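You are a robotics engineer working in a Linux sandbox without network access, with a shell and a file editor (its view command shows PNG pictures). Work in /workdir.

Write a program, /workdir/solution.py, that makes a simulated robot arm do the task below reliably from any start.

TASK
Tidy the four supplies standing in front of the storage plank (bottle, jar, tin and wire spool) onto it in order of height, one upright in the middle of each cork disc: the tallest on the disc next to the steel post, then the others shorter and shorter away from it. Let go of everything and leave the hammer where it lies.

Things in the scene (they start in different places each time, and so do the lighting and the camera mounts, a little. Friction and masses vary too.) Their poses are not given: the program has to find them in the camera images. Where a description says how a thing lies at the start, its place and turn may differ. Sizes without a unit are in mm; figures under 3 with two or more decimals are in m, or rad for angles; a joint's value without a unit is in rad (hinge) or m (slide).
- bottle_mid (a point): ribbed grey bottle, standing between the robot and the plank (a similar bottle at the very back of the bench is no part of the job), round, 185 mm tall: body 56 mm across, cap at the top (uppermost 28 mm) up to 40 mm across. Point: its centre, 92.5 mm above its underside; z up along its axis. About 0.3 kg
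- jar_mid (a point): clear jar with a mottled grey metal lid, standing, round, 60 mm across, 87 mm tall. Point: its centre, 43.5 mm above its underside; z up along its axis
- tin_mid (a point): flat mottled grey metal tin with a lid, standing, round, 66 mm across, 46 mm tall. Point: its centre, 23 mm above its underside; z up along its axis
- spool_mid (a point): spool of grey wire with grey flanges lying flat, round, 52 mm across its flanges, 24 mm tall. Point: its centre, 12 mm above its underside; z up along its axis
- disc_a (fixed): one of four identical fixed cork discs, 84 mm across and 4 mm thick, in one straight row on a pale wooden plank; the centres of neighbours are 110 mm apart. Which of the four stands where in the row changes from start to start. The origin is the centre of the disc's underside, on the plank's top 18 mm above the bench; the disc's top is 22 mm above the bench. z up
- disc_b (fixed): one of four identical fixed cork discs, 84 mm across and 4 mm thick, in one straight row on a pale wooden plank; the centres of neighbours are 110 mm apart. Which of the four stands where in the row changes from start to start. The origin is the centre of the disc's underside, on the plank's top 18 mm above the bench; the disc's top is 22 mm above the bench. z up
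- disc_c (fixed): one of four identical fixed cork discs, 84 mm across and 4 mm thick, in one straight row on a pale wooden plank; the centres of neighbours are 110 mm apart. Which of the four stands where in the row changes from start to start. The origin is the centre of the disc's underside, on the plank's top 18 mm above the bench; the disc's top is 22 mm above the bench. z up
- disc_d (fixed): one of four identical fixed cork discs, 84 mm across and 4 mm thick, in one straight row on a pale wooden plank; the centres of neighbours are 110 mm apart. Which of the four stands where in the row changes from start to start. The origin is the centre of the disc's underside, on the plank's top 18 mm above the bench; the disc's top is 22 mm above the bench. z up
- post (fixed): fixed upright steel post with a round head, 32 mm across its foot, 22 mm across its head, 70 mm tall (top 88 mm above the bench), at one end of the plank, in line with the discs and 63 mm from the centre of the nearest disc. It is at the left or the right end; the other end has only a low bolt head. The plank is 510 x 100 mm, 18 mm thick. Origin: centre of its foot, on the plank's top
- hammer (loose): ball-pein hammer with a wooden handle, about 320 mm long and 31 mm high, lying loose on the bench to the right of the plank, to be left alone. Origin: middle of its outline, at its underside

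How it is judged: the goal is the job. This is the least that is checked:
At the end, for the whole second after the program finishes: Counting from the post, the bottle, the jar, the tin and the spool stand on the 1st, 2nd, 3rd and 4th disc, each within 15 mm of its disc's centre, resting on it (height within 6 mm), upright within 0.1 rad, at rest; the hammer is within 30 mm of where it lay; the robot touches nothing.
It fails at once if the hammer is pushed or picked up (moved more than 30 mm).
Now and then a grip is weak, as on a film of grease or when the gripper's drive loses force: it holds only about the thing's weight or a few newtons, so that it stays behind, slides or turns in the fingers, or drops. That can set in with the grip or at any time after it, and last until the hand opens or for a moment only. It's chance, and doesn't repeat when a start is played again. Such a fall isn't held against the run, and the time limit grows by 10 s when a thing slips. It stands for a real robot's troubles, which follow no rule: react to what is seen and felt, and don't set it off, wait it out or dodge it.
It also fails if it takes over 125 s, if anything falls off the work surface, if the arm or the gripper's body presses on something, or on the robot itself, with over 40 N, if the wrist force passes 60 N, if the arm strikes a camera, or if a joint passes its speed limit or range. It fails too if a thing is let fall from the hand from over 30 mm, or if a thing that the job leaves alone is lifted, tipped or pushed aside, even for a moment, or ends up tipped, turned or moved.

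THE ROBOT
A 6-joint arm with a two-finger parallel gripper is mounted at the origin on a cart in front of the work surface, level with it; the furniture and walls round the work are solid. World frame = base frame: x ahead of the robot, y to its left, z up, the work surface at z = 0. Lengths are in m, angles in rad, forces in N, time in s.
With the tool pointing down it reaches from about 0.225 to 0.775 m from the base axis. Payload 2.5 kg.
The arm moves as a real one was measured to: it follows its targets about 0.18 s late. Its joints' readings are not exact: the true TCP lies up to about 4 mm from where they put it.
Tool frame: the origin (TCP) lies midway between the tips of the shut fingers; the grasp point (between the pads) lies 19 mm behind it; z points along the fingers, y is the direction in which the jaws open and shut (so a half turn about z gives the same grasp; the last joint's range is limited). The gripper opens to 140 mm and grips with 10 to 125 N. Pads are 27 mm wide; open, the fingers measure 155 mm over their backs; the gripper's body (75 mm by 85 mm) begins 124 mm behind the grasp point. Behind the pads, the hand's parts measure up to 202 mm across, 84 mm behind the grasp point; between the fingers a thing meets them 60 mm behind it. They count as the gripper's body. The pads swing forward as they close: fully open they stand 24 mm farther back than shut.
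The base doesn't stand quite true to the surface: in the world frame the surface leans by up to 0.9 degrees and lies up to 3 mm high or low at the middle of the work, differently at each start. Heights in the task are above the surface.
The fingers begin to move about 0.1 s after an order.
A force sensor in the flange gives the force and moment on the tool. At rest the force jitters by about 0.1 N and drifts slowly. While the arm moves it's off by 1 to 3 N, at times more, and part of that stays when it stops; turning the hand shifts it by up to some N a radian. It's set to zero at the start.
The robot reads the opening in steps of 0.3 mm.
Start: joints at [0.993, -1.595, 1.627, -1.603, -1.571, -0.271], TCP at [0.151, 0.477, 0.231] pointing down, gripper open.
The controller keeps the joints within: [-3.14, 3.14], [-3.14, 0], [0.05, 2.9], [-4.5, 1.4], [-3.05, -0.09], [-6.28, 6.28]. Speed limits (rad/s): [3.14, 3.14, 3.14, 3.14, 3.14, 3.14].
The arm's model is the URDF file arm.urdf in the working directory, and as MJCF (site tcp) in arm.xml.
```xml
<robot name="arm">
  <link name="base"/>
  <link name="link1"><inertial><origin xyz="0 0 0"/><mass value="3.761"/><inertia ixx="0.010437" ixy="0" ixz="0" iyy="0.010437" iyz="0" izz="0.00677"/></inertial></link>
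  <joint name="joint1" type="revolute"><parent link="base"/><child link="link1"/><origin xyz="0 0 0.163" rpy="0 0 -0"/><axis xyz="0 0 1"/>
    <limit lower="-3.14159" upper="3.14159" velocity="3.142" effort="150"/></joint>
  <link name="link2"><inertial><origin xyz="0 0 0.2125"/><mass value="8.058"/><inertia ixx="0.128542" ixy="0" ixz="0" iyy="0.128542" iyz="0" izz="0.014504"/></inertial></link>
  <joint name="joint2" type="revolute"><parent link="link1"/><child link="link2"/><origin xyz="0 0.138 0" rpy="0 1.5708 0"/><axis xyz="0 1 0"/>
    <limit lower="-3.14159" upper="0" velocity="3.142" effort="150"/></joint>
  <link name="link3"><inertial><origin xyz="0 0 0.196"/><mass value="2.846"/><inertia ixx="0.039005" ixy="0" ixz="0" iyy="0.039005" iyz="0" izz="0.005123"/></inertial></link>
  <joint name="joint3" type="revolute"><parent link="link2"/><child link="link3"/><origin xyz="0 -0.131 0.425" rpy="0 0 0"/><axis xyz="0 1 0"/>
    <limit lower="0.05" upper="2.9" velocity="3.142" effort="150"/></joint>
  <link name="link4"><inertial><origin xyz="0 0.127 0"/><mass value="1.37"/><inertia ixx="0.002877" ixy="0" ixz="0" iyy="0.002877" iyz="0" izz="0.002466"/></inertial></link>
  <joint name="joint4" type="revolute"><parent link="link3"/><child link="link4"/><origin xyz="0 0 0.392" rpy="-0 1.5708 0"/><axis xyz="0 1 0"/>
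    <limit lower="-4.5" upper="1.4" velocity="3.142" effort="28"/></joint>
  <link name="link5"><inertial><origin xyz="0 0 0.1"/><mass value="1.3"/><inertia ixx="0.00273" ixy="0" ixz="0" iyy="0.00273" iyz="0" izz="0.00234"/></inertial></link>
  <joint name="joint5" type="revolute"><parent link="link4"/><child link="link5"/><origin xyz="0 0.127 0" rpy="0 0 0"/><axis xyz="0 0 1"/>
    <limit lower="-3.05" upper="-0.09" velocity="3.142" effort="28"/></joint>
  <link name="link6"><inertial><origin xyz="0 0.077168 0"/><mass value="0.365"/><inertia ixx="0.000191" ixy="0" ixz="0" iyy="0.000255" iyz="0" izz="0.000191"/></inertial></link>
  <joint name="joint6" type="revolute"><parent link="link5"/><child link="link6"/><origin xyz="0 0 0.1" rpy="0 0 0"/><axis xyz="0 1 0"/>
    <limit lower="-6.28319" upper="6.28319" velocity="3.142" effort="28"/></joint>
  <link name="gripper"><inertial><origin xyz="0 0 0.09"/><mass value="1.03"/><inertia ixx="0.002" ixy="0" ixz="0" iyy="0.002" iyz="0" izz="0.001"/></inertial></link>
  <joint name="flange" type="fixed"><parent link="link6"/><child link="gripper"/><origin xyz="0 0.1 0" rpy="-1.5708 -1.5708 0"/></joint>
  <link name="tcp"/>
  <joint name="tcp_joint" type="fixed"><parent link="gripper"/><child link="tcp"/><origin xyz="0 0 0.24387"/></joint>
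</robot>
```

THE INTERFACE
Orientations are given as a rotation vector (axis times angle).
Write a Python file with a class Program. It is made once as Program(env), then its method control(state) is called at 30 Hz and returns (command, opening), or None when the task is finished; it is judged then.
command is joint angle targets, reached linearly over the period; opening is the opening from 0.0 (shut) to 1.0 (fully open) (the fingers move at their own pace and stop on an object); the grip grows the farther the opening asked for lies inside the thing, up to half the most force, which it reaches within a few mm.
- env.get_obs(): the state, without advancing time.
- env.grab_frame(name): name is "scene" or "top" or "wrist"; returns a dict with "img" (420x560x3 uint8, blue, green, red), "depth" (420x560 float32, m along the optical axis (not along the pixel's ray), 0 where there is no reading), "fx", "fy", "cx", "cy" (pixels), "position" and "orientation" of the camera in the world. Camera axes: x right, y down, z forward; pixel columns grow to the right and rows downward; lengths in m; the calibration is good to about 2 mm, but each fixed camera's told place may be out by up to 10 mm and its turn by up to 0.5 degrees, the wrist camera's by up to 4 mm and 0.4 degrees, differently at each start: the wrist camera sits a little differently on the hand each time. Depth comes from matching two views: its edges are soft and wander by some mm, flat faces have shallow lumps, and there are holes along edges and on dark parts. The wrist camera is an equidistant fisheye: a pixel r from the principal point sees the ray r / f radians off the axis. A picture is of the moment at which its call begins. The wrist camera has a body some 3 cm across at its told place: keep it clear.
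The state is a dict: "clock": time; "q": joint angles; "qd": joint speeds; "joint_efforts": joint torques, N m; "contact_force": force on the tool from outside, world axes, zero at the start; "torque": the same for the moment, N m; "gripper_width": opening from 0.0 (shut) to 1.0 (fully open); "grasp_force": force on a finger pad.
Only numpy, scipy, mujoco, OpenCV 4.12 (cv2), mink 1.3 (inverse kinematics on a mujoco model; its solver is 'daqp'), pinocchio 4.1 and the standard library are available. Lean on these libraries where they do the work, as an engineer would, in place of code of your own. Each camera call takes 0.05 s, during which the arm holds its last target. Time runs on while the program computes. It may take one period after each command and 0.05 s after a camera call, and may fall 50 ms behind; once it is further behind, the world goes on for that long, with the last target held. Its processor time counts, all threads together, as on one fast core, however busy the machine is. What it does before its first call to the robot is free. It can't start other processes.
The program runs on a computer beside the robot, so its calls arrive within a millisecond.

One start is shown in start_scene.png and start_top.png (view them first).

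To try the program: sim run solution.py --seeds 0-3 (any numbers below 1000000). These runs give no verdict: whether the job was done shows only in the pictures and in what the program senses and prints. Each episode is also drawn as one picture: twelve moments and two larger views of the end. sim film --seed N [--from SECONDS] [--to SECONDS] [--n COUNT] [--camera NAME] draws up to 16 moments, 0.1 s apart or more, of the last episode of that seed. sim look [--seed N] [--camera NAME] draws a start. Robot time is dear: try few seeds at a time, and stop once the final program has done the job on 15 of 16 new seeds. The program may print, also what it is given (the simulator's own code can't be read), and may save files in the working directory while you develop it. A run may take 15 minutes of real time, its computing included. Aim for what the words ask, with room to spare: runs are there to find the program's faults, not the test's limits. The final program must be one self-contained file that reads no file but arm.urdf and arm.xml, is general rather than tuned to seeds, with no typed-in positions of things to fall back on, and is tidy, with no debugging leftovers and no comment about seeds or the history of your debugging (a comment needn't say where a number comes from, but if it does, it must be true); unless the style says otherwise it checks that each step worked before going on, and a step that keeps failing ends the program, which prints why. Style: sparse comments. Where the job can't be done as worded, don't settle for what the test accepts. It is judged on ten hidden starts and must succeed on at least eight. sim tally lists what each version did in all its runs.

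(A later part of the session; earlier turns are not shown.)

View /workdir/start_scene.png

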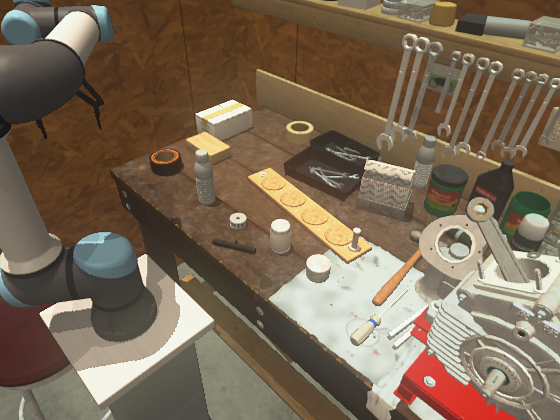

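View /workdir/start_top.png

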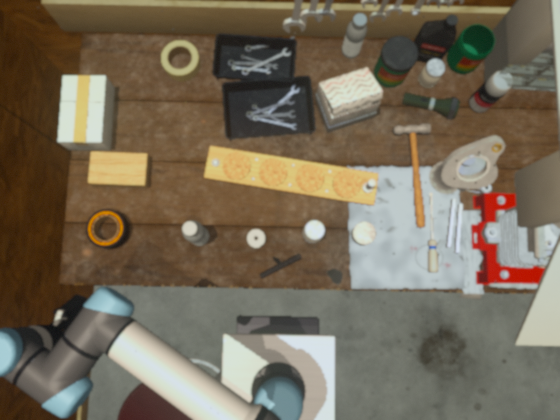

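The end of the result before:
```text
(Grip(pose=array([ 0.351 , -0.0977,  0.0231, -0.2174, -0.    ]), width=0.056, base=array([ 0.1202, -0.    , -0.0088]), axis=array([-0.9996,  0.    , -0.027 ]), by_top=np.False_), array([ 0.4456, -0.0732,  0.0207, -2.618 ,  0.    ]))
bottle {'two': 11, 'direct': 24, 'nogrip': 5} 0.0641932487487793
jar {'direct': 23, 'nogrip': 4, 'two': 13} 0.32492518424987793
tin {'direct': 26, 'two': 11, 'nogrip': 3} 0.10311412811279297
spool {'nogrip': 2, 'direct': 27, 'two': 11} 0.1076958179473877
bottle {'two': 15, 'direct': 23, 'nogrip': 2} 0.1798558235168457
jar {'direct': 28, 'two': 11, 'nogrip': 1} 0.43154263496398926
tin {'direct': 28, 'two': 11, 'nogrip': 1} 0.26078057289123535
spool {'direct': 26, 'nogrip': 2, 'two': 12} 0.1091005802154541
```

```bash
cd /workdir; PYTHONPATH=dev python3 - <<'E'
from ed import *
between("        if by_top:\n            width, beyond","            rotation = hand_rotation(*turn)",'''        # Holds are (TCP's place along the axis from the centre, how far the TCP reaches beyond the axis).
        if by_top:
            holds = [(supply.height / 2 - supply.grip_depth, 0.0)]
        elif slant:
            holds = [(along, 0.012) for along in (0.15 * supply.height, 0.012) if along >= 0.012]
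        else:
            holds = [(share * supply.height, beyond) for beyond in (0.012, 0.005) for share in (0, 0.15, -0.12)]
        width = supply.grip_width() if by_top else 2 * supply.radius
        grips = []
        for (along, beyond), turn in product(holds, turns):
''')
save()
s=open('dev/lay.py').read()
s=s.replace("s.roomiest(P,2*su.radius,su)","next(s.roomy(P,2*su.radius,s.margin_maps(su)))").replace("s.roomiest([q],2*su.radius+.02,su) is not None","list(s.roomy([q],2*su.radius+.02,s.margin_maps(su)))").replace("laid=[]","laid=['tin','spool'];deny=False")
s=s.replace("su.axis=UP;","s.deny=True;su.axis=UP;")+'''    def plan_to_disc(s,su,m):
        if s.deny: s.deny=False;return None
        return super().plan_to_disc(su,m)
'''
open('dev/lay.py','w').write(s)
E
python3 dev/lint.py && python3 dev/cov.py | tail -8 && rm dev/log_* && python3 dev/mk.py dev/slip.py && sim run dev/t.py --seeds 17 | tee /tmp/o | grep -v "spot.*True.*0. 0. 1"; grep -q Traceback /tmp/o || (python3 dev/mk.py dev/lay.py && sim run dev/t.py --seeds 18)
```

```text
bottle {'two': 13, 'direct': 24, 'nogrip': 3} 0.07626819610595703
jar {'direct': 23, 'nogrip': 1, 'two': 16} 0.3259141445159912
tin {'direct': 26, 'two': 14} 0.08878588676452637
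spool {'two': 12, 'direct': 27, 'nogrip': 1} 0.10445594787597656
bottle {'two': 15, 'direct': 23, 'nogrip': 2} 0.18506264686584473
jar {'direct': 28, 'two': 12} 0.4072604179382324
tin {'direct': 28, 'two': 12} 0.2637946605682373
spool {'direct': 26, 'two': 14} 0.11124897003173828
seed 17: ran (89.56 s, 1.41 s of it while the program computed)
  peaks (forces smoothed over 0.04 s; joint_speed as a share of its limit): {'wrist_N': 11.14, 'joint_speed': 0.66}
  printed:
     12.8 s  LOOSEN
     12.9 s    hold bottle True top [ -0.5   0.  -27.9] ax -0.000 w 0.0363 F 37 z 0.195
     13.5 s  END
     13.6 s    hold bottle True top [ -0.5   0.  -27.9] ax -0.000 w 0.0333 F 0 z 0.197
     16.8 s  bottle: the hold became unsure on the way
     26.5 s  bottle placed
     33.3 s  LOOSEN
     33.6 s    hold jar True top [ -0.    0.  -49.6] ax -0.000 w 0.0561 F 21 z 0.076
     33.9 s    hold jar True top [ -0.1   0.  -49.8] ax -0.000 w 0.0572 F 4 z 0.076
     34.3 s    hold jar True top [ -3.5   0.  -38.4] ax -0.159 w 0.0578 F 0 z 0.076
     34.3 s  END
     34.8 s    hold jar True top [ 10.4   0.  -34.6] ax -0.000 w 0.0520 F 61 z 0.076
     38.5 s  jar: the hold became unsure on the way
     47.8 s  jar placed
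     55.0 s  LOOSEN
     55.4 s  END
     55.8 s    hold tin False top [  0.1   0.  -35.3] ax -0.000 w 0.0550 F 0 z 0.052
     57.9 s  tin: it slipped out of the fingers
     68.4 s  tin placed
     73.4 s  LOOSEN
     73.6 s    hold spool True top [  0.9   0.  -19.1] ax -0.000 w 0.0487 F 45 z 0.044
     74.1 s  END
     74.4 s    hold spool False top [  0.9   0.  -19.1] ax -0.000 w 0.0410 F 0 z 0.046
     76.5 s  spool: it slipped out of the fingers
     86.5 s  spool placed
     87.8 s  done: bottle 2.4 mm off, jar 2.2 mm off, tin 1.8 mm off, spool 0.9 mm off
    log 88271 shift [-0.0015  0.0026 -0.    ] [0.0017 0.0003 0.0228]
seed 17 drawn, picture: /workdir/pics/film_26_17.png
1 run
seed 18: ran (124.67 s, 1.69 s of it while the program computed)
  peaks (forces smoothed over 0.04 s; joint_speed as a share of its limit): {'wrist_N': 16.27, 'joint_speed': 0.67}
  printed:
      9.0 s    spot bottle True [0.4282 0.0431 0.0928] [0. 0. 1.]
     13.2 s  LAY bottle [0.4485 0.2853 0.028 ] [ 0.9394 -0.3429  0.    ]
     21.3 s    spot bottle True [0.4408 0.2797 0.0299] [ 0.9317 -0.3627  0.0203]
     22.1 s    spot bottle True [0.4409 0.2798 0.0295] [ 0.9314 -0.3636  0.0159]
     30.8 s    spot bottle True [0.4351 0.3011 0.0296] [ 0.8672 -0.4977  0.0176]
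     30.8 s  bottle: it does not yet stand in the middle of its disc
     48.7 s  bottle placed
     50.1 s    spot jar True [0.4403 0.1585 0.0438] [0. 0. 1.]
     54.8 s  LAY jar [ 0.4433 -0.0405  0.03  ] [0.3031 0.953  0.    ]
     63.1 s    spot jar True [ 0.4429 -0.0431  0.0303] [ 0.3068  0.9518 -0.0073]
     63.9 s    spot jar True [ 0.4434 -0.0435  0.0305] [ 0.3034  0.9528 -0.0116]
     73.2 s    spot jar True [ 0.4536 -0.0517  0.0306] [ 0.0235  0.9996 -0.0143]
     73.2 s  jar: it does not yet stand in the middle of its disc
     89.0 s  jar placed
     90.8 s    spot tin True [ 0.4103 -0.1543  0.023 ] [0. 0. 1.]
    103.5 s  tin placed
    106.1 s    spot spool True [ 0.4018 -0.3128  0.012 ] [0. 0. 1.]
    121.5 s  spool placed
    122.9 s  done: bottle 5.5 mm off, jar 2.6 mm off, tin 2.1 mm off, spool 0.8 mm off
    log 27385 shift [0.003 0.001 0.   ] [-0.0009  0.0009  0.0225]
seed 18 drawn, picture: /workdir/pics/film_27_18.png
1 run
```

```bash
cd /workdir; awk 'length>120{print FILENAME":"NR}' solution.py; wc -l solution.py; sed -n '1,55p;295,640p' solution.py
```

```text
solution.py:607
897 solution.py
"""Stands the bottle, jar, tin and spool on the plank's discs, tallest next to the post.

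The top camera gives a rough layout; the wrist camera, calibrated on the plank, gives
the places used for gripping and checks each step. A hand pose is (x, y, z, yaw, pitch),
the pitch being about the jaw axis. Steps are generators that yield one command a period.
"""
from collections import deque
from dataclasses import dataclass, replace
from itertools import islice, product
from operator import itemgetter

import cv2
import mink
import mujoco
import numpy as np
from scipy.optimize import least_squares
from scipy.spatial import KDTree
from scipy.spatial.transform import Rotation

cv2.setNumThreads(1)

DT = 1 / 30
UP = np.array([0.0, 0.0, 1.0])
STROKE = 0.140
JOINT_SPEED = 2.4
BRAKE_STEPS = 12

PLANK_HALF = np.array([0.255, 0.050])
PLANK_TOP, DISC_TOP, DISC_RADIUS = 0.018, 0.022, 0.042
DISC_ALONG = np.array([0.165, 0.055, -0.055, -0.165])
POST_ALONG, POST_RADIUS, POST_TOP = 0.228, 0.016, 0.088

FAR_RIM_LOSS = 0.004  # strip of a held supply's top that is lost in the depth edge
CELL = 0.002
MAP_ORIGIN, MAP_SHAPE, MAP_CEILING = np.array([0.24, -0.60]), (330, 600), 0.225
GRID = MAP_ORIGIN + CELL * np.moveaxis(np.indices(MAP_SHAPE), 0, -1)

SURVEY_HEIGHT, TRAVEL_HEIGHT = 0.32, 0.245
CARRY_GAP = 0.016
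MARGINS = (0.004, 0.010, 0.018, 0.028)
JAW_PLAY = 0.026
JAW_SPEED = 0.07
SQUEEZE = 0.011
FIRM_GRIP = 25.0
WATCH_PERIOD = 0.3
PLACE_TOLERANCE, TILT_TOLERANCE = 0.007, 0.06
LYING_TILT = 0.7
TRIES = 6


class Failure(Exception):
    pass


@dataclass(eq=False)
    cells = cell_of(view.points)
    for blob in blobs[:2]:
        points = view.points[(labels[cells] == blob) & (view.points[:, 2] > floor[cells])]
        points = points[::len(points) // 500 + 1]
        middle, top = points[:, :2].mean(0), np.percentile(points[:, 2], 80)
        long_way = np.linalg.svd(points[:, :2] - middle, full_matrices=False)[2]
        starts = [np.r_[middle, top - supply.height / 2, UP]]
        starts += [np.r_[middle, top - supply.radius, s * way, 0] for way in long_way for s in (-1, 1)]

        def misfit(p):
            size = np.linalg.norm(p[3:])
            return np.r_[1000 * supply.distance(points, p[:3], p[3:] / size), size - 1]

        best = min((least_squares(misfit, start, loss="soft_l1", x_scale=[0.03] * 3 + [1] * 3, max_nfev=25)
                    for start in starts), key=lambda fit: fit.cost)
        if np.percentile(np.abs(best.fun), 80) < 3.5:
            centre, axis = best.x[:3], best.x[3:] / np.linalg.norm(best.x[3:])
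            return centre, -axis if axis[2] < -0.5 else axis
    return None


def find_in_hand(points, supply):
    """Tool-frame centre of the top face and axis of a supply held from above, or None."""
    r = supply.top_radius
    x, y, z = points.T
    points = points[(np.abs(x) < r + 0.03) & (np.abs(y) < 0.45 * r) & (z > -supply.grip_depth - 0.015) & (z < 0.005)]
    core = points[np.abs(points[:, 0]) < 0.7 * r]
    if len(core) < 100:
        return None
    plane = fit_plane(core, (0.006, 0.003, 0.002, 0.0015))
    face = points[np.abs(points[:, 2] - plane_z(plane, points)) < 0.0015]
    if len(face) < 100:
        return None
    far, near = np.percentile(face[:, 0], [2, 98])
    middle = np.array([(far - FAR_RIM_LOSS + near) / 2, 0.0])
    axis = np.array([plane[0], 0.0, -1.0]) / np.hypot(plane[0], 1)
    return np.r_[middle, plane_z(plane, middle)], axis


# --------------------------------------------------------------------- arm

class Arm:
    def __init__(self, state):
        self.model = mujoco.MjModel.from_xml_path("arm.xml")
        self.config = mink.Configuration(self.model)
        self.task = mink.FrameTask("tcp", "site", position_cost=1.0, orientation_cost=0.5)
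        self.limits = [mink.ConfigurationLimit(self.model, min_distance_from_limits=0.05)]
        self.tall_things = None
        self.stride = np.zeros(5)
        self.forces = deque(maxlen=8)
        self.sense(state)
        self.q = np.array(state["q"])
        self.opening = STROKE
        position, rotation = self.tool()
        self.pose = np.r_[position, np.arctan2(rotation[1, 0], rotation[0, 0]), 0.0]

    def sense(self, state):
        self.state = state
        self.forces.append(np.array(state["contact_force"]))

    def width(self):
        return self.state["gripper_width"] * STROKE

    def tool(self):
        self.config.update(np.array(self.state["q"]))
        frame = self.config.get_transform_frame_to_world("tcp", "site")
        return frame.translation().copy(), frame.rotation().as_matrix()

    def in_world(self, point):
        position, rotation = self.tool()
        return position + rotation @ point

    def solve(self, pose, q, steps):
        self.config.update(q)
        self.task.set_target(mink.SE3.from_rotation_and_translation(
            mink.SO3.from_matrix(hand_rotation(*pose[3:])), pose[:3]))
        for _ in range(steps):
            step = mink.solve_ik(self.config, [self.task], 1.0, "daqp", damping=1e-5, limits=self.limits)
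            self.config.integrate_inplace(step, min(1.0, 0.5 / (np.abs(step).max() + 1e-9)))
            if np.linalg.norm(self.task.compute_error(self.config)) < 5e-5:
                return self.config.q.copy()
        return None

    def skeleton(self, q):
        """Five points along each of the arm's links, from the shoulder to the hand."""
        self.config.update(q)
        joints = np.vstack([self.config.data.xpos[1:], self.config.data.site("tcp").xpos])
        return np.linspace(joints[:-1], joints[1:], 5, axis=1)

    def keep_clear_of(self, points):
        """Notes the points too tall for the height map, apart from those on the arm itself."""
        points = points[(points[:, 2] > MAP_CEILING) & (points[:, 2] < 1.0)][::10]
        self.tall_things = KDTree(points[KDTree(np.vstack(self.skeleton(self.q))).query(points)[0] > 0.2])

    def can_reach(self, pose):
        """Whether the pose keeps the arm off singularities, tall things and itself."""
        q = self.solve(pose, self.q - np.eye(6)[5] * (pose[3] - self.pose[3]), 25)
        if q is None or q[2] < 0.35 or abs(np.sin(q[4])) < 0.4:
            return False
        links = self.skeleton(q)
        return (self.tall_things.query(links)[0].min() > 0.09
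                and np.linalg.norm(links[-2:, :, :2], axis=-1).min() > 0.24
                and KDTree(np.vstack(links[:3])).query(links[-1])[0].min() > 0.11)

    def command(self):
        return self.q.copy(), float(np.clip(self.opening / STROKE, 0, 1))

    def step_to(self, pose):
        goal = self.solve(pose, self.q, 10)
        if goal is None:
            raise Failure(f"the arm cannot reach {np.round(pose, 3)}")
        self.stride, self.pose = pose - self.pose, pose
        periods = int(np.abs(goal - self.q).max() / (JOINT_SPEED * DT)) + 1
        for q in np.linspace(self.q, goal, periods + 1)[1:]:
            self.q = q
            yield self.command()

    def wait(self, seconds):
        for _ in range(round(seconds / DT)):
            yield self.command()

    def halt(self):
        """The arm trails its target, so bring the target back to where the arm is."""
        position, rotation = self.tool()
        _, pitch, yaw = Rotation.from_matrix(rotation).as_euler("xyz")
        yield from self.step_to(np.r_[position, self.pose[3] + wrap(yaw - self.pose[3]), pitch])
        yield from self.wait(0.3)

    def bumped(self, force=10.0):
        """Whether a push from the side or from below has just set in."""
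        x, y, z = self.forces[-1] - self.forces[0]
        return np.linalg.norm([x, y, max(z, 0)]) > force

    def braking_distance(self):
        """How far the hand would go on if it eased off now."""
        return self.pose[:3] + self.stride[:3] * BRAKE_STEPS / 2 - self.tool()[0]

    def move(self, *poses, speed=0.45, stop=None, ease_off=None, settle=0.3):
        """Smooth move through the poses at that peak speed. False if it was cut short:
        at once by stop(), or gently by ease_off()."""
        path = np.array([self.pose, *poses])
        legs = np.diff(path, axis=0)
        times = np.maximum(np.linalg.norm(legs[:, :3], axis=1) / speed, np.abs(legs[:, 3:] / [2.0, 0.9]).max(1))
        marks = np.r_[0, np.cumsum(times + 1e-6)]
        count = int(max(np.pi / 2 * marks[-1], 1.2 * np.sqrt(marks[-1])) / DT) + 1

        def at(step):
            mark = marks[-1] * (1 - np.cos(np.pi * min(step / count, 1))) / 2
            return np.array([np.interp(mark, marks, part) for part in path.T])

        for step in range(1, count + round(settle / DT) + 1):
            yield from self.step_to(at(step))
            if stop and stop():
                yield from self.halt()
                return False
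            if ease_off and ease_off():
                for extra in np.cumsum(np.linspace(1, 0, BRAKE_STEPS)):
                    yield from self.step_to(at(step + extra))
                    if self.bumped():
                        yield from self.halt()
                        break
                yield from self.wait(0.2)
                return False
        return True

    def touch_down(self, z):
        """Lowers the held thing slowly until something pushes back, at most to z."""
        rest = np.mean(list(self.forces)[-3:], axis=0)[2]
        while self.holding() and self.pose[2] > z and self.forces[-1][2] - rest < 3.5:
            yield from self.step_to(self.pose - [0, 0, 0.012 * DT, 0, 0])
        yield from self.halt()

    def grasp(self, width):
        """Closes on a thing of that width, anew if the grip feels weak; whether it is held firmly."""
        for attempt in range(3):
            if attempt:
                yield from self.release(width + 0.008)
            yield from self.ramp_jaws(width - SQUEEZE)
            yield from self.wait(0.3)
            if self.firm() or not self.holding():
                break
        return self.firm() and self.width() < width + 0.005

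    def release(self, opening):
        yield from self.ramp_jaws(self.width() + 0.006)
        self.opening = max(opening, self.opening)
        yield from self.wait(0.25)

    def ramp_jaws(self, opening):
        for self.opening in np.linspace(self.opening, opening, int(abs(opening - self.opening) / (JAW_SPEED * DT)) + 2):
            yield self.command()

    def holding(self):
        return self.width() > self.opening + 0.002 or self.state["grasp_force"] > 3

    def firm(self):
        return self.holding() and self.state["grasp_force"] > FIRM_GRIP


# -------------------------------------------------------------------- task

@dataclass
class Grip:
    pose: np.ndarray
    width: float
    base: np.ndarray  # centre of the supply's underside, tool frame
    axis: np.ndarray  # the supply's axis, tool frame
    by_top: bool

    def upright_pitch(self):
        return np.arctan2(-self.axis[0], -self.axis[2])


class Program:
    def __init__(self, env):
        self.env = env
        self.supplies = [
            Supply("bottle", 0.028, 0.185, top_radius=0.019, grip_depth=0.028, shoulder=(0.028, 0.050)),
            Supply("jar", 0.030, 0.087, top_radius=0.027, grip_depth=0.050, shoulder=(0.014, 0.020)),
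            Supply("tin", 0.032, 0.046, top_radius=0.033, grip_depth=0.036, shoulder=(0.010, 0.013)),
            Supply("spool", 0.026, 0.024, top_radius=0.026, grip_depth=0.019)]
        self.arm = Arm(env.get_obs())
        self.mount_turn, self.mount_shift = np.eye(3), np.zeros(3)
        self.camera_offset = self.camera_turn = None
        self.plank = self.bench = self.front_edge = self.rough_map = self.fixtures = None
        self.fine_map = np.full(MAP_SHAPE, np.nan, np.float32)
        self.steps = self.run()

    def control(self, state):
        self.arm.sense(state)
        return next(self.steps, None)

    def say(self, text):
        print(f"{self.arm.state['clock']:5.1f} s  {text}")

    def run(self):
        try:
            yield from self.survey()
            for _ in range(3):
                for supply in self.supplies:
                    if not supply.is_placed():
                        yield from self.tidy(supply)
                if (yield from self.inspect()):
                    self.say("done: " + ", ".join(f"{s.name} {1000 * s.miss():.1f} mm off" for s in self.supplies))
                    return
            raise Failure("the supplies do not stay on their discs")
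        except Failure as reason:
            self.say(f"giving up: {reason}")

    # Looking

    def wrist_shot(self):
        """Points about the wrist camera along the tool's axes, and the tool's pose."""
        frame = self.env.grab_frame("wrist")
        position, rotation = self.arm.tool()
        if self.camera_offset is None:
            self.camera_offset = rotation.T @ (frame["position"] - position)
            self.camera_turn = rotation.T @ Rotation.from_rotvec(frame["orientation"]).as_matrix()
        return camera_points(frame, fisheye=True) @ self.camera_turn.T, position, rotation

    def in_tool(self, points):
        return points @ self.mount_turn.T + (self.camera_offset + self.mount_shift)

    def wrist_view(self, shot):
        points, position, rotation = shot
        points = self.in_tool(points)
        return View(points[points[:, 2] > 0.01] @ rotation.T + position)

    def fixed_points(self, camera, count):
        frames = [self.env.grab_frame(camera) for _ in range(count)]
        frame = dict(frames[0], depth=np.median([f["depth"] for f in frames], axis=0))
        return Rotation.from_rotvec(frame["orientation"]).apply(camera_points(frame, fisheye=False)) + frame["position"]

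    def calibrate(self, shots, guess):
        """Finds the camera mount's tilt and shift from a half turn of the hand, its twist from a step aside."""
        turned, above, aside = shots
        rotation = above[2]
        normals = [np.r_[-self.wrist_view(shot).bench[:2], 1] for shot in (above, turned)]
        tilt = np.cross(*normals) / 2
        first, second = (fit_plank(self.wrist_view(shot), guess) for shot in (above, aside))
        step = aside[1] - above[1]
        twist = np.cross(step, np.r_[second.centre - first.centre, 0]) / (step @ step)
        self.mount_turn = Rotation.from_rotvec(rotation.T @ (tilt + twist)).as_matrix()
        first, second = (fit_plank(self.wrist_view(shot), guess) for shot in (above, turned))
        self.mount_shift = rotation.T @ np.r_[second.centre - first.centre, 0] / 2
        plank = Plank((first.centre + second.centre) / 2, (first.angle + second.angle) / 2)
        if np.linalg.norm(fit_plank(self.wrist_view(aside), plank).centre - plank.centre) > 0.006:
            raise Failure("the wrist camera's views of the plank disagree")
        return plank

    def survey(self):
        overhead = self.fixed_points("top", 3)
        self.arm.keep_clear_of(np.vstack([overhead, self.fixed_points("scene", 1)]))
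        top = View(overhead)
        rough = fit_plank(top, match_plank(top))
        yaw = rough.across()
        aside = rough.at(-0.14) - 0.14 * heading(yaw)
        shots = []
        for place, turn in ((rough.centre, np.pi), (rough.centre, 0), (aside, 0)):
            yield from self.arm.move(np.r_[place, SURVEY_HEIGHT, yaw + turn, 0], settle=0.5)
            shots.append(self.wrist_shot())
        plank = self.calibrate(shots, rough)
        views = [self.wrist_view(shot) for shot in reversed(shots)]
        self.plank, self.bench = face_post(views[1], plank), views[1].bench
        post = np.linalg.norm(GRID - self.plank.at(POST_ALONG), axis=-1) < POST_RADIUS
        self.fixtures = np.float32(np.where(post, POST_TOP, plank.relief(GRID)))

        turn = Rotation.from_rotvec((plank.angle - rough.angle) * UP)
        top = View(turn.apply(top.points - np.r_[rough.centre, 0]) + np.r_[plank.centre, 0])
        self.rough_map = unknown_as(top.heights, 0)
        self.front_edge = np.percentile(top.points[:, 0], 1)
        for supply, along in zip(self.supplies, DISC_ALONG):
            in_front = [(error, centre) for view in (*views, top) for error, centre in find_standing(view, supply, plank)
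                        if (centre[:2] - plank.centre) @ heading(plank.across()) < 0.1
                        and np.linalg.norm(centre[:2]) < 0.8]
            if not in_front:
                raise Failure(f"the {supply.name} was not found")
            supply.centre, supply.axis = min(in_front, key=itemgetter(0))[1], UP
            supply.disc = self.plank.at(along)
            self.rough_map[supply.footprint(0.02)] = 0
        for view in views:
            self.remember(view)

    def remember(self, view):
        heights = np.maximum(view.heights, grow(unknown_as(view.heights, 0), CELL))
        self.fine_map = np.fmin(self.fine_map, heights)
        for supply in self.supplies:
            self.fine_map[supply.footprint(0.009)] = np.nan

    def obstacles(self, leaving_out):
        heights = np.maximum(unknown_as(self.fine_map, self.rough_map), self.fixtures)
        for supply in self.supplies:
            if supply is not leaving_out:
                heights[supply.footprint()] = supply.peak()
        return heights

    def look(self, place, yaw, height=TRAVEL_HEIGHT):
        """Takes a view with the wrist camera straight above the place."""
        hand = place - (hand_rotation(yaw) @ self.camera_offset)[:2]
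        hand *= np.clip(np.linalg.norm(hand), 0.28, 0.72) / np.linalg.norm(hand)
        yield from self.arm.move(np.r_[hand, height, yaw, 0], settle=0.4)
        view = self.wrist_view(self.wrist_shot())
        self.bench = view.bench
        return view

    def spot(self, view, supply):
```

```bash
cd /workdir; PYTHONPATH=dev python3 - <<'E'
from ed import *
rep("(*views, top) for error, centre in","(*views, top)\n                        for error, centre in")
rep('''        for self.opening in np.linspace(self.opening, opening, int(abs(opening - self.opening) / (JAW_SPEED * DT)) + 2):
''','''        steps = int(abs(opening - self.opening) / (JAW_SPEED * DT)) + 2
        for value in np.linspace(self.opening, opening, steps):
            self.opening = value
''')
save()
E
python3 dev/lint.py && sim run solution.py --seeds 100-103
```

```text
seed 100: ran (58.43 s, 1.3 s of it while the program computed)
  peaks (forces smoothed over 0.04 s; joint_speed as a share of its limit): {'wrist_N': 13.13, 'joint_speed': 0.71}
  printed:
     19.2 s  bottle placed
     31.6 s  jar placed
     44.2 s  tin placed
     55.4 s  spool placed
     56.8 s  done: bottle 1.9 mm off, jar 2.0 mm off, tin 1.4 mm off, spool 0.5 mm off
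seed 101: ran (68.92 s, 1.33 s of it while the program computed)
  peaks (forces smoothed over 0.04 s; joint_speed as a share of its limit): {'wrist_N': 26.44, 'joint_speed': 0.7}
  printed:
     19.2 s  bottle placed
     29.6 s  jar: the hold became unsure on the way
     42.1 s  jar placed
     54.1 s  tin placed
     65.8 s  spool placed
     67.3 s  done: bottle 2.8 mm off, jar 2.8 mm off, tin 2.5 mm off, spool 1.2 mm off
seed 102: ran (59.36 s, 1.32 s of it while the program computed)
  peaks (forces smoothed over 0.04 s; joint_speed as a share of its limit): {'wrist_N': 12.55, 'joint_speed': 0.71}
  printed:
     18.3 s  bottle placed
     32.3 s  jar placed
     43.6 s  tin placed
     56.4 s  spool placed
     57.7 s  done: bottle 0.8 mm off, jar 1.8 mm off, tin 1.4 mm off, spool 3.2 mm off
seed 103: ran (66.43 s, 1.43 s of it while the program computed)
  peaks (forces smoothed over 0.04 s; joint_speed as a share of its limit): {'wrist_N': 14.72, 'joint_speed': 0.71}
  printed:
     21.8 s  bottle placed
     37.1 s  jar placed
     48.2 s  tin placed
     63.3 s  spool placed
     64.7 s  done: bottle 2.7 mm off, jar 2.7 mm off, tin 1.3 mm off, spool 1.0 mm off
seed 100 drawn, picture: /workdir/pics/film_31_100.png
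seed 101 drawn, picture: /workdir/pics/film_31_101.png
seed 102 drawn, picture: /workdir/pics/film_31_102.png
seed 103 drawn, picture: /workdir/pics/film_31_103.png
4 run
```

```bash
cd /workdir; sim run solution.py --seeds 104-109 | grep -v " placed$"; sim film --seed 101 --from 24.2 --to 28 --n 12 --camera wrist
```

```text
seed 104: ran (61.23 s, 1.27 s of it while the program computed)
  peaks (forces smoothed over 0.04 s; joint_speed as a share of its limit): {'wrist_N': 11.99, 'joint_speed': 0.69}
  printed:
     59.6 s  done: bottle 2.2 mm off, jar 2.2 mm off, tin 1.6 mm off, spool 0.7 mm off
seed 105: ran (55.45 s, 1.38 s of it while the program computed)
  peaks (forces smoothed over 0.04 s; joint_speed as a share of its limit): {'wrist_N': 15.32, 'joint_speed': 0.7}
  printed:
     53.8 s  done: bottle 3.7 mm off, jar 2.4 mm off, tin 1.6 mm off, spool 1.0 mm off
seed 106: ran (64.5 s, 1.37 s of it while the program computed)
  peaks (forces smoothed over 0.04 s; joint_speed as a share of its limit): {'wrist_N': 11.46, 'joint_speed': 0.66}
  printed:
     62.9 s  done: bottle 0.5 mm off, jar 1.0 mm off, tin 2.4 mm off, spool 2.6 mm off
seed 107: ran (60.53 s, 1.38 s of it while the program computed)
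  peaks (forces smoothed over 0.04 s; joint_speed as a share of its limit): {'wrist_N': 12.97, 'joint_speed': 0.69}
  printed:
     58.8 s  done: bottle 0.9 mm off, jar 1.3 mm off, tin 2.6 mm off, spool 2.7 mm off
seed 108: ran (62.51 s, 1.29 s of it while the program computed)
  peaks (forces smoothed over 0.04 s; joint_speed as a share of its limit): {'wrist_N': 11.56, 'joint_speed': 0.69}
  printed:
     60.9 s  done: bottle 1.2 mm off, jar 1.6 mm off, tin 1.7 mm off, spool 1.9 mm off
seed 109: ran (62.92 s, 1.3 s of it while the program computed)
  peaks (forces smoothed over 0.04 s; joint_speed as a share of its limit): {'wrist_N': 11.22, 'joint_speed': 0.7}
  printed:
     61.3 s  done: bottle 0.2 mm off, jar 1.7 mm off, tin 2.1 mm off, spool 3.1 mm off
seed 104 drawn, picture: /workdir/pics/film_37_104.png
seed 105 drawn, picture: /workdir/pics/film_37_105.png
seed 106 drawn, picture: /workdir/pics/film_37_106.png
seed 107 drawn, picture: /workdir/pics/film_37_107.png
seed 108 drawn, picture: /workdir/pics/film_37_108.png
seed 109 drawn, picture: /workdir/pics/film_37_109.png
6 run
picture: /workdir/pics/part_1_101.png
```

View /workdir/pics/part_1_101.png

```bash
cd /workdir; sim run solution.py --seeds 110-115 | grep -v " placed$"; python3 - <<'E'
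import cv2,glob,numpy as np
im=[cv2.imread(sorted(glob.glob(f'pics/film_*_{s}.png'))[-1]) for s in range(100,116)]
for n,sl,sz in (('a',np.s_[740:960,130:600],(470,220)),('b',np.s_[720:1020,620:1170],(470,256))):
    t=[cv2.putText(cv2.resize(i[sl],sz),str(100+k),(5,22),0,.7,(0,0,255),2) for k,i in enumerate(im)]
    cv2.imwrite(f'/tmp/end_{n}.png',np.vstack([np.hstack(t[i:i+4]) for i in range(0,16,4)]))
E
```

View /tmp/end_a.png

View /tmp/end_b.png

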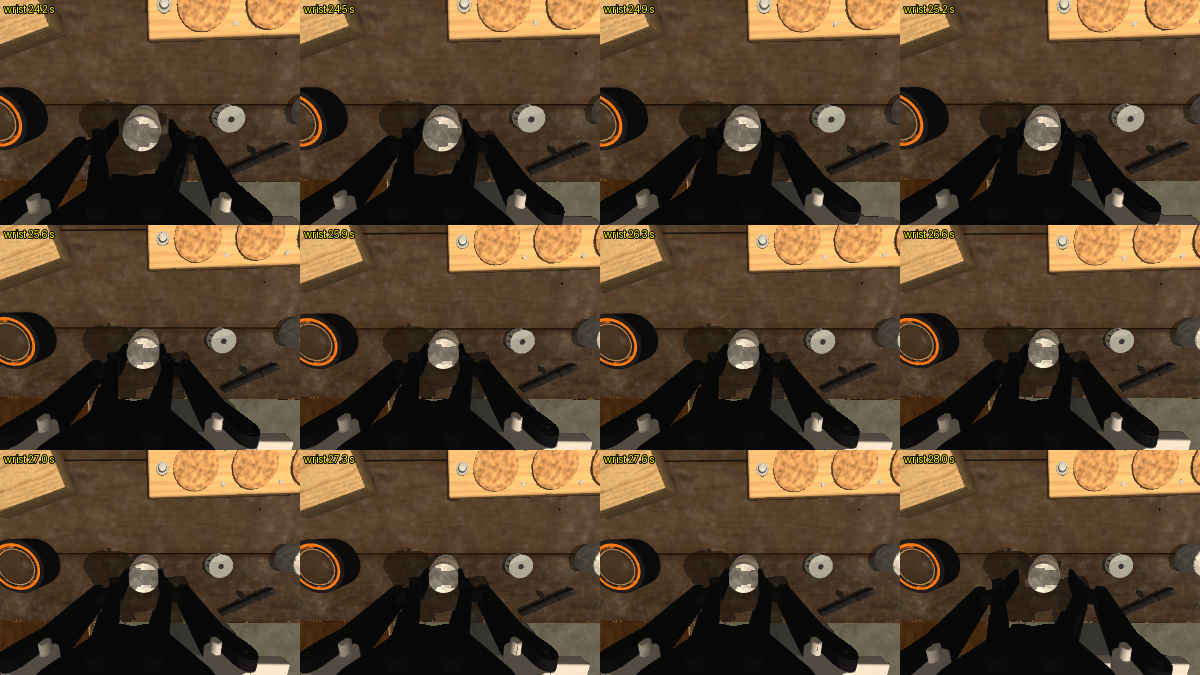

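```text
seed 110: ran (74.59 s, 1.26 s of it while the program computed)
  peaks (forces smoothed over 0.04 s; joint_speed as a share of its limit): {'wrist_N': 13.27, 'joint_speed': 0.7}
  printed:
     31.2 s  jar: the hold became unsure on the way
     73.0 s  done: bottle 4.5 mm off, jar 1.9 mm off, tin 2.4 mm off, spool 2.3 mm off
seed 111: ran (62.88 s, 1.44 s of it while the program computed)
  peaks (forces smoothed over 0.04 s; joint_speed as a share of its limit): {'wrist_N': 13.34, 'joint_speed': 0.69}
  printed:
     61.2 s  done: bottle 1.4 mm off, jar 2.2 mm off, tin 2.1 mm off, spool 2.8 mm off
seed 112: ran (61.55 s, 1.4 s of it while the program computed)
  peaks (forces smoothed over 0.04 s; joint_speed as a share of its limit): {'wrist_N': 10.18, 'joint_speed': 0.72}
  printed:
     59.9 s  done: bottle 2.3 mm off, jar 2.9 mm off, tin 1.9 mm off, spool 1.6 mm off
seed 113: ran (58.29 s, 1.32 s of it while the program computed)
  peaks (forces smoothed over 0.04 s; joint_speed as a share of its limit): {'wrist_N': 12.77, 'joint_speed': 0.74}
  printed:
     56.7 s  done: bottle 0.5 mm off, jar 0.8 mm off, tin 2.0 mm off, spool 2.5 mm off
seed 114: ran (58.99 s, 1.29 s of it while the program computed)
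  peaks (forces smoothed over 0.04 s; joint_speed as a share of its limit): {'wrist_N': 12.71, 'joint_speed': 0.68}
  printed:
     57.3 s  done: bottle 0.8 mm off, jar 2.6 mm off, tin 3.1 mm off, spool 2.5 mm off
seed 115: ran (61.07 s, 1.28 s of it while the program computed)
  peaks (forces smoothed over 0.04 s; joint_speed as a share of its limit): {'wrist_N': 15.1, 'joint_speed': 0.7}
  printed:
     59.4 s  done: bottle 1.7 mm off, jar 1.6 mm off, tin 1.8 mm off, spool 0.5 mm off
seed 110 drawn, picture: /workdir/pics/film_43_110.png
seed 111 drawn, picture: /workdir/pics/film_43_111.png
seed 112 drawn, picture: /workdir/pics/film_43_112.png
seed 113 drawn, picture: /workdir/pics/film_43_113.png
seed 114 drawn, picture: /workdir/pics/film_43_114.png
seed 115 drawn, picture: /workdir/pics/film_43_115.png
6 run
```

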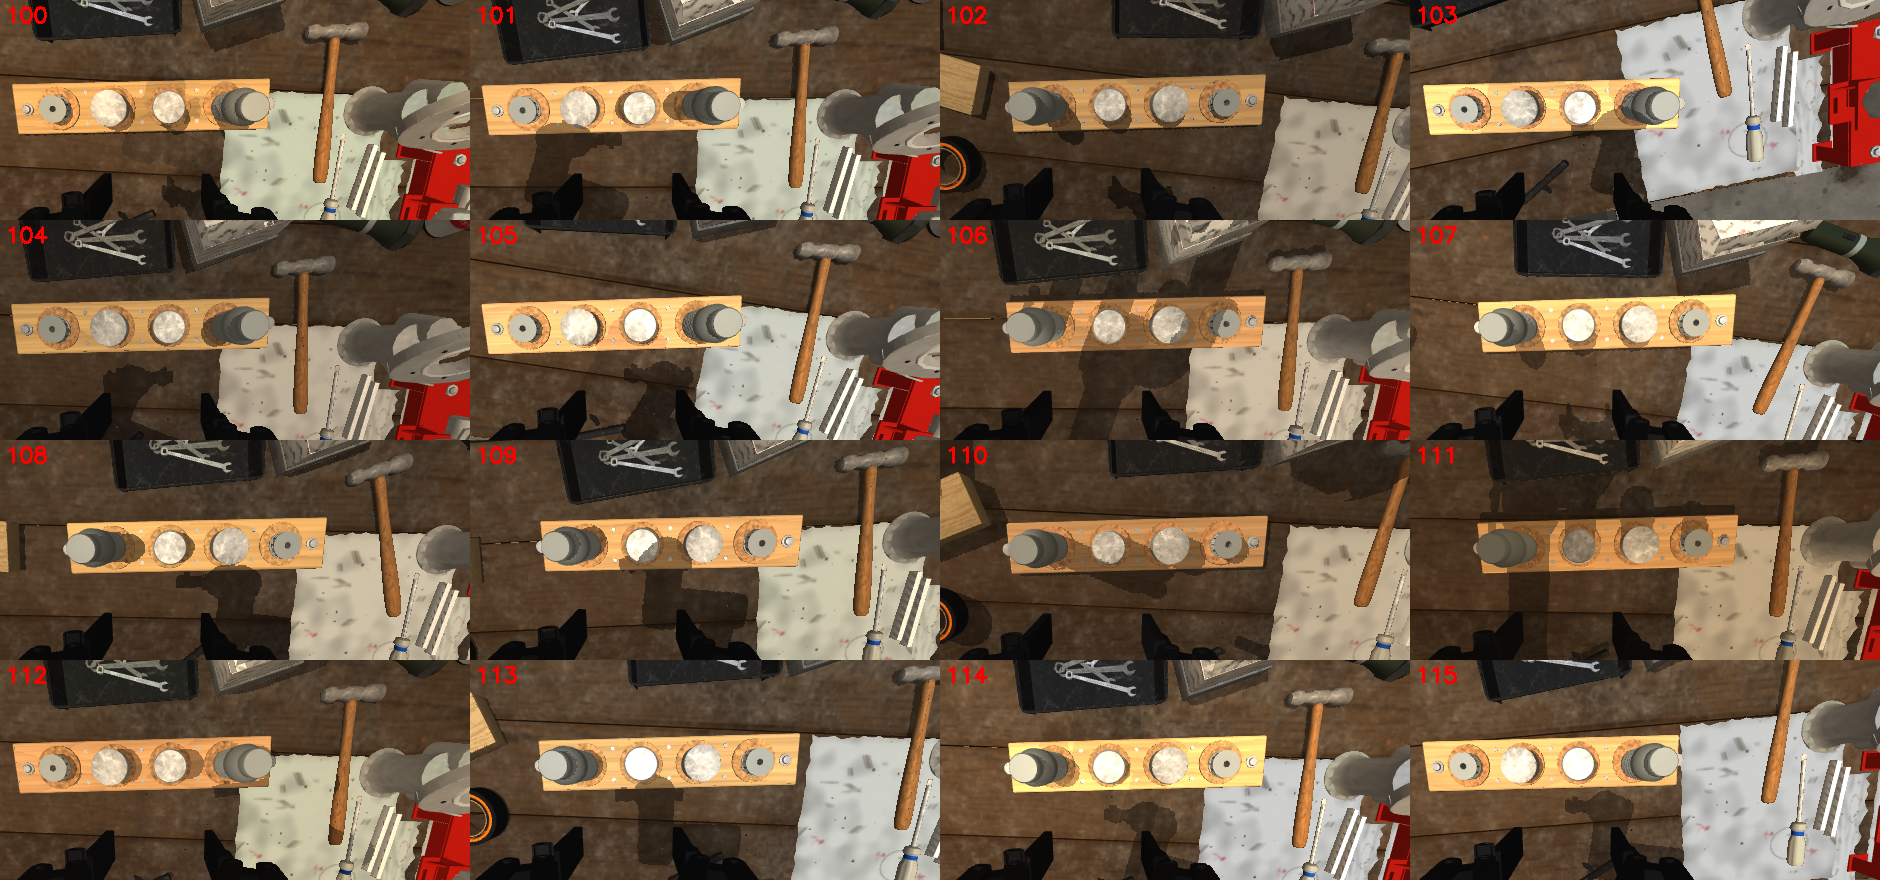

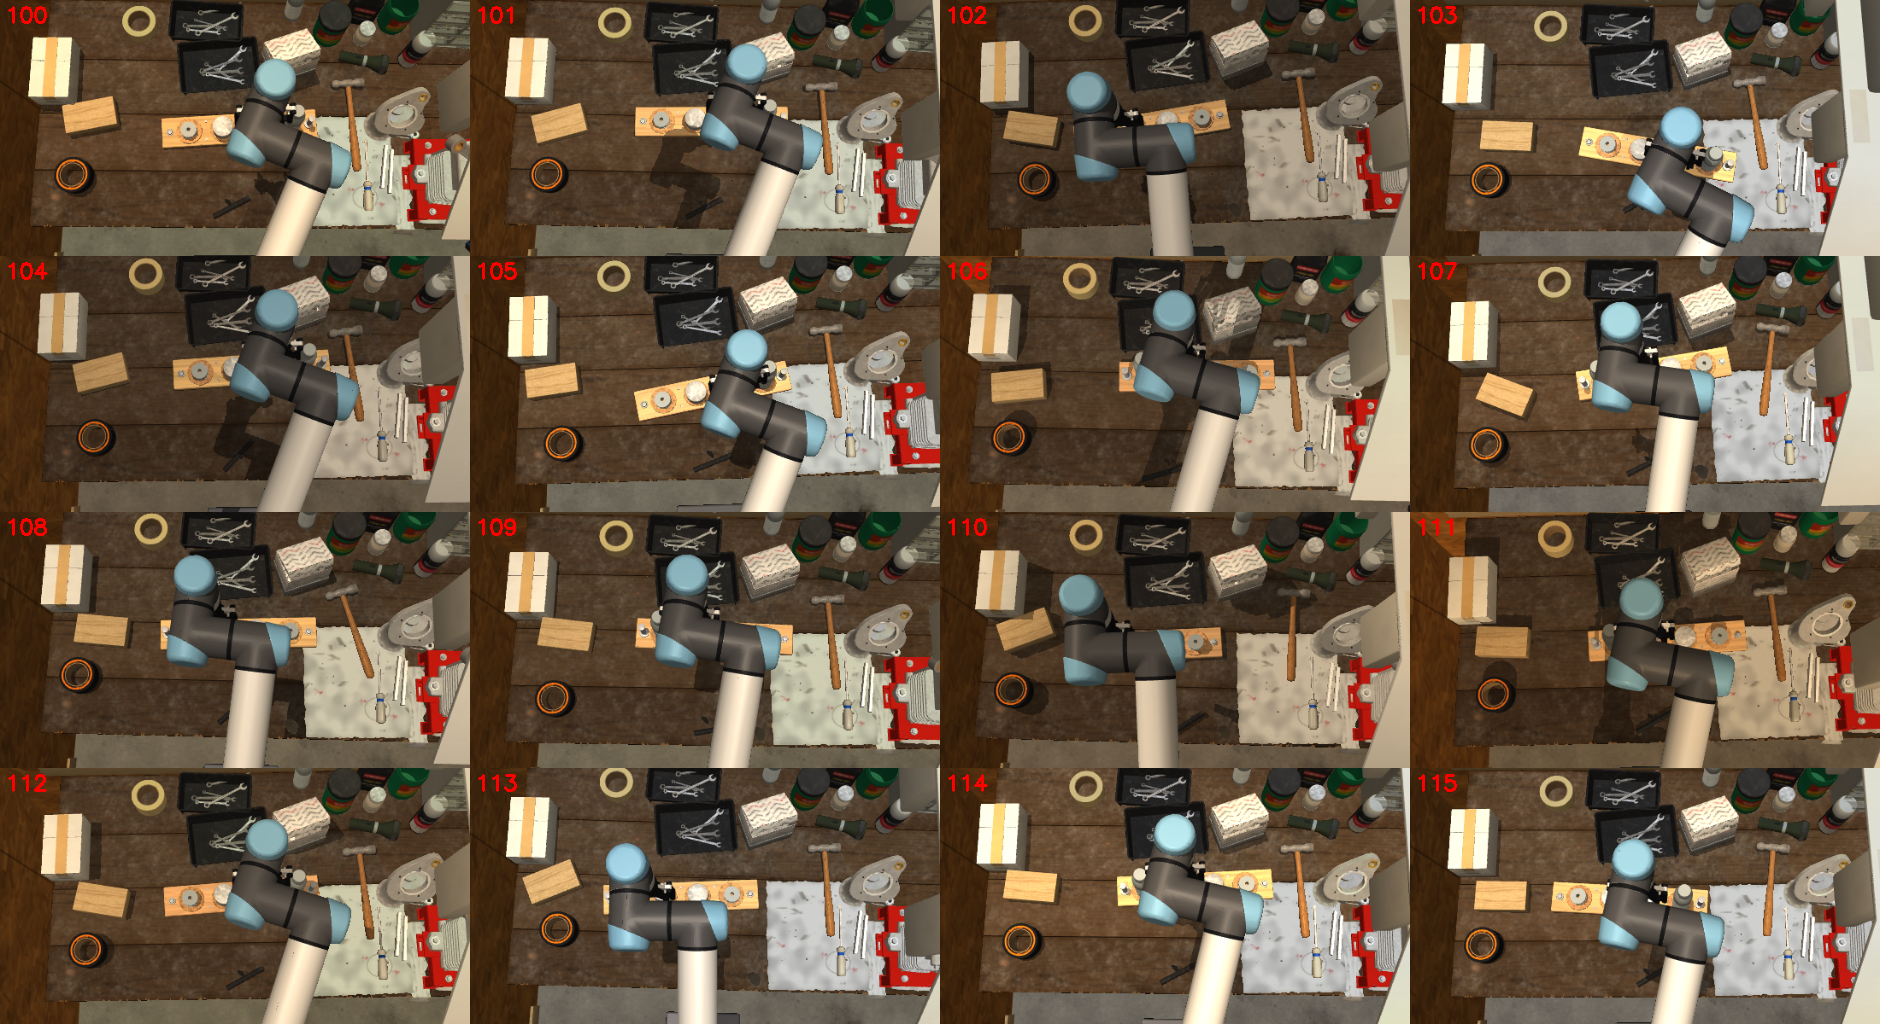

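```bash
cd /workdir; python3 - <<'E'
import cv2,glob,numpy as np
t=[]
for s in range(100,116):
    i=cv2.imread(sorted(glob.glob(f'pics/film_*_{s}.png'))[-1]);a,b=i[:225,:300],i[450:675,900:]
    o=b.copy();o[cv2.absdiff(a,b).max(2)>30]=(255,0,255);t.append(cv2.resize(o[45:200,50:270],None,fx=2,fy=2))
cv2.imwrite('/tmp/d.png',np.vstack([np.hstack(t[i:i+4]) for i in range(0,16,4)]))
E
rm -rf dev __pycache__; sim tally | tail -20; grep -n -i "seed\|debug\|open(" solution.py; ls
```

View /tmp/d.png

```text
version 1, dev/probe0.py: 1 runs, on seeds 1; peak wrist force 0 N, highest fall 0 mm, largest shift of a thing to be left alone 0 mm
version 2, dev/probe1.py: 2 runs, on seeds 1-2; peak wrist force 2 N, highest fall 0 mm, largest shift of a thing to be left alone 0 mm
version 3, dev/t.py: 1 runs, on seeds 1; peak wrist force 14 N, highest fall 0 mm, largest shift of a thing to be left alone 0 mm
version 4, dev/t.py: 4 runs, on seeds 2-5; peak wrist force 15 N, highest fall 0 mm, largest shift of a thing to be left alone 0 mm
version 5, dev/t.py: 5 runs, on seeds 6-10; peak wrist force 8 N, highest fall 0 mm, largest shift of a thing to be left alone 0 mm
version 6, dev/t.py: 3 runs, on seeds 6-8; peak wrist force 15 N, highest fall 0 mm, largest shift of a thing to be left alone 0 mm
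version 7, dev/t.py: 1 runs, on seeds 9; peak wrist force 15 N, highest fall 0 mm, largest shift of a thing to be left alone 0 mm
version 8, dev/t.py: 6 runs, on seeds 10-15; peak wrist force 14 N, highest fall 0 mm, largest shift of a thing to be left alone 0 mm
version 9, dev/t.py: 2 runs, on seeds 16-17; peak wrist force 36 N, highest fall 16 mm, largest shift of a thing to be left alone 0 mm
version 10, dev/t.py: 1 runs, on seeds 17; peak wrist force 11 N, highest fall 26 mm, largest shift of a thing to be left alone 0 mm
version 11, dev/t.py: 1 runs, on seeds 18; peak wrist force 16 N, highest fall 0 mm, largest shift of a thing to be left alone 0 mm
version 12, solution.py as it stands: 16 runs, on seeds 100-115; peak wrist force 26 N, highest fall 0 mm, largest shift of a thing to be left alone 0 mm
arm.urdf
arm.xml
pics
solution.py
start_scene.png
start_top.png
```

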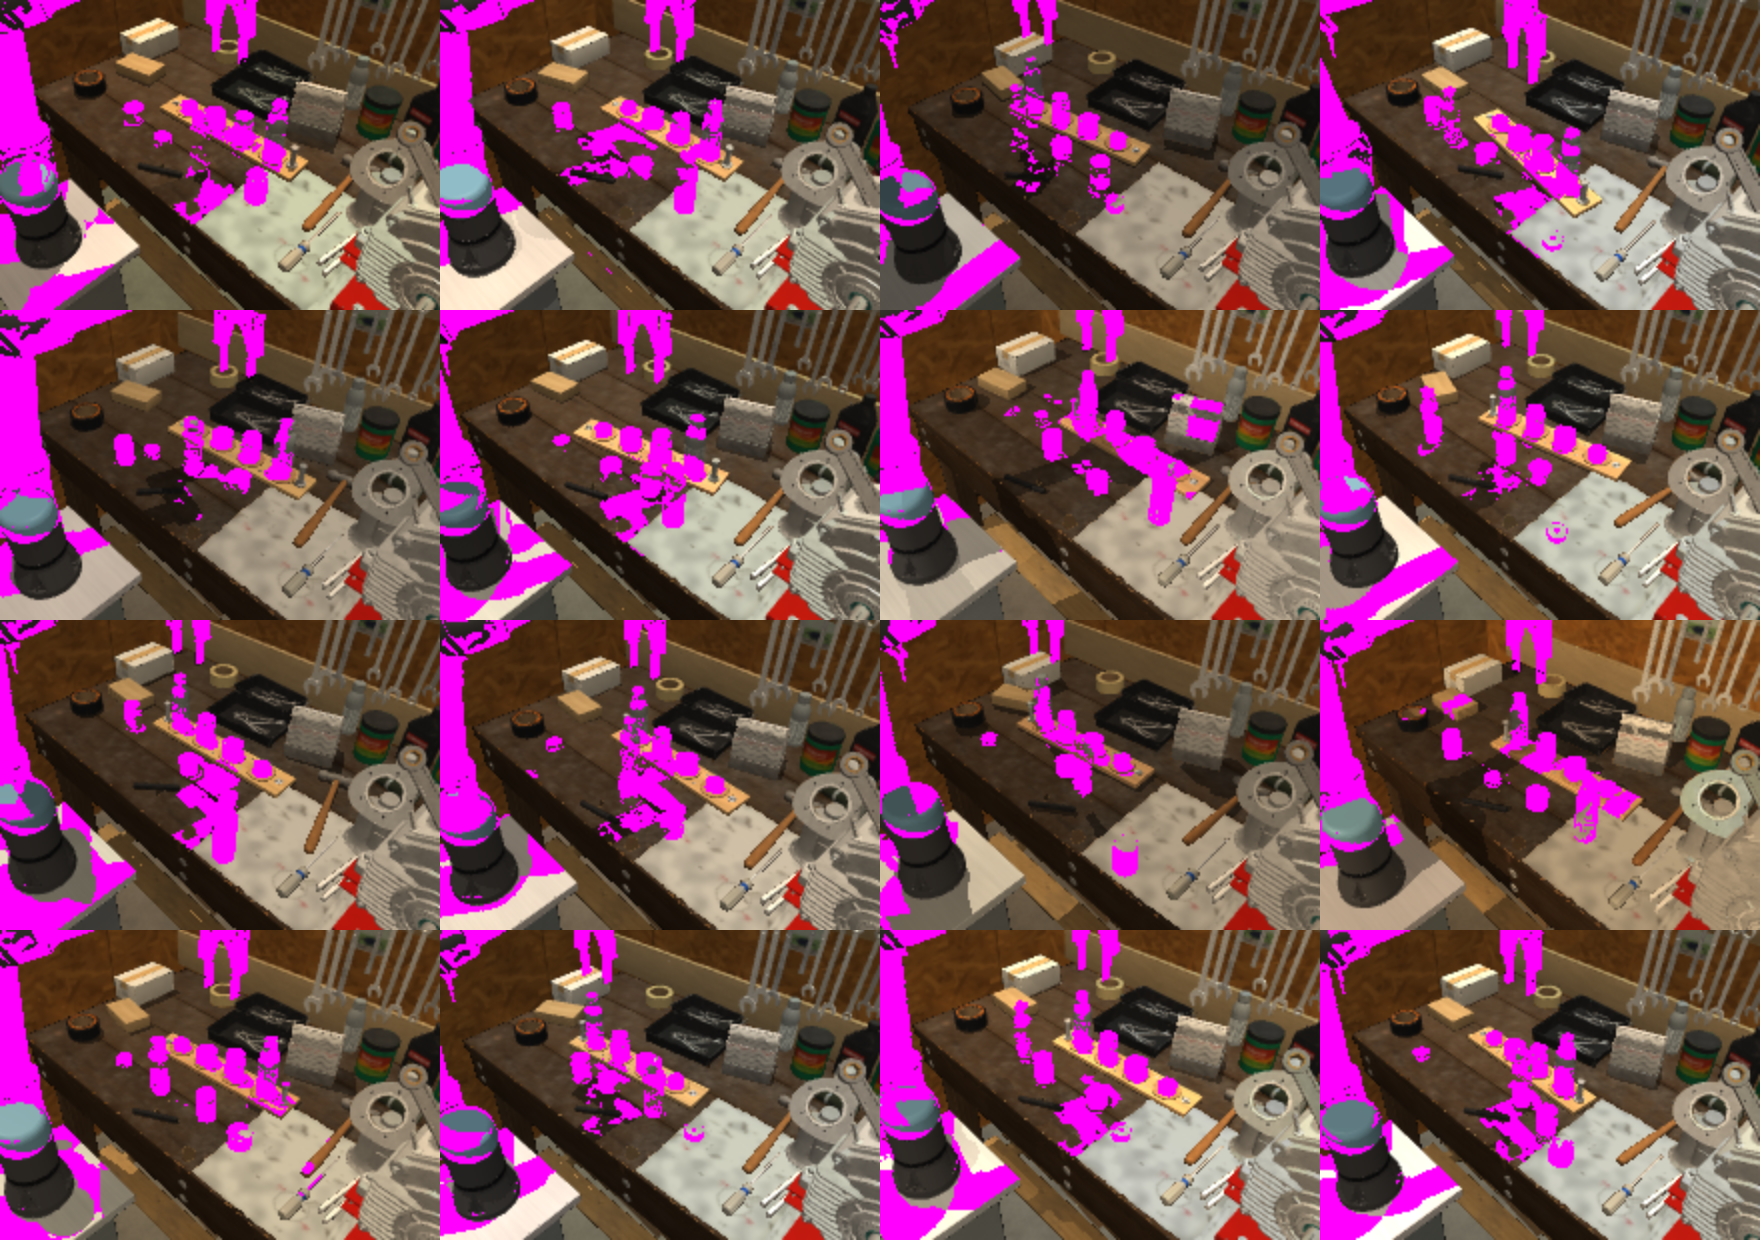

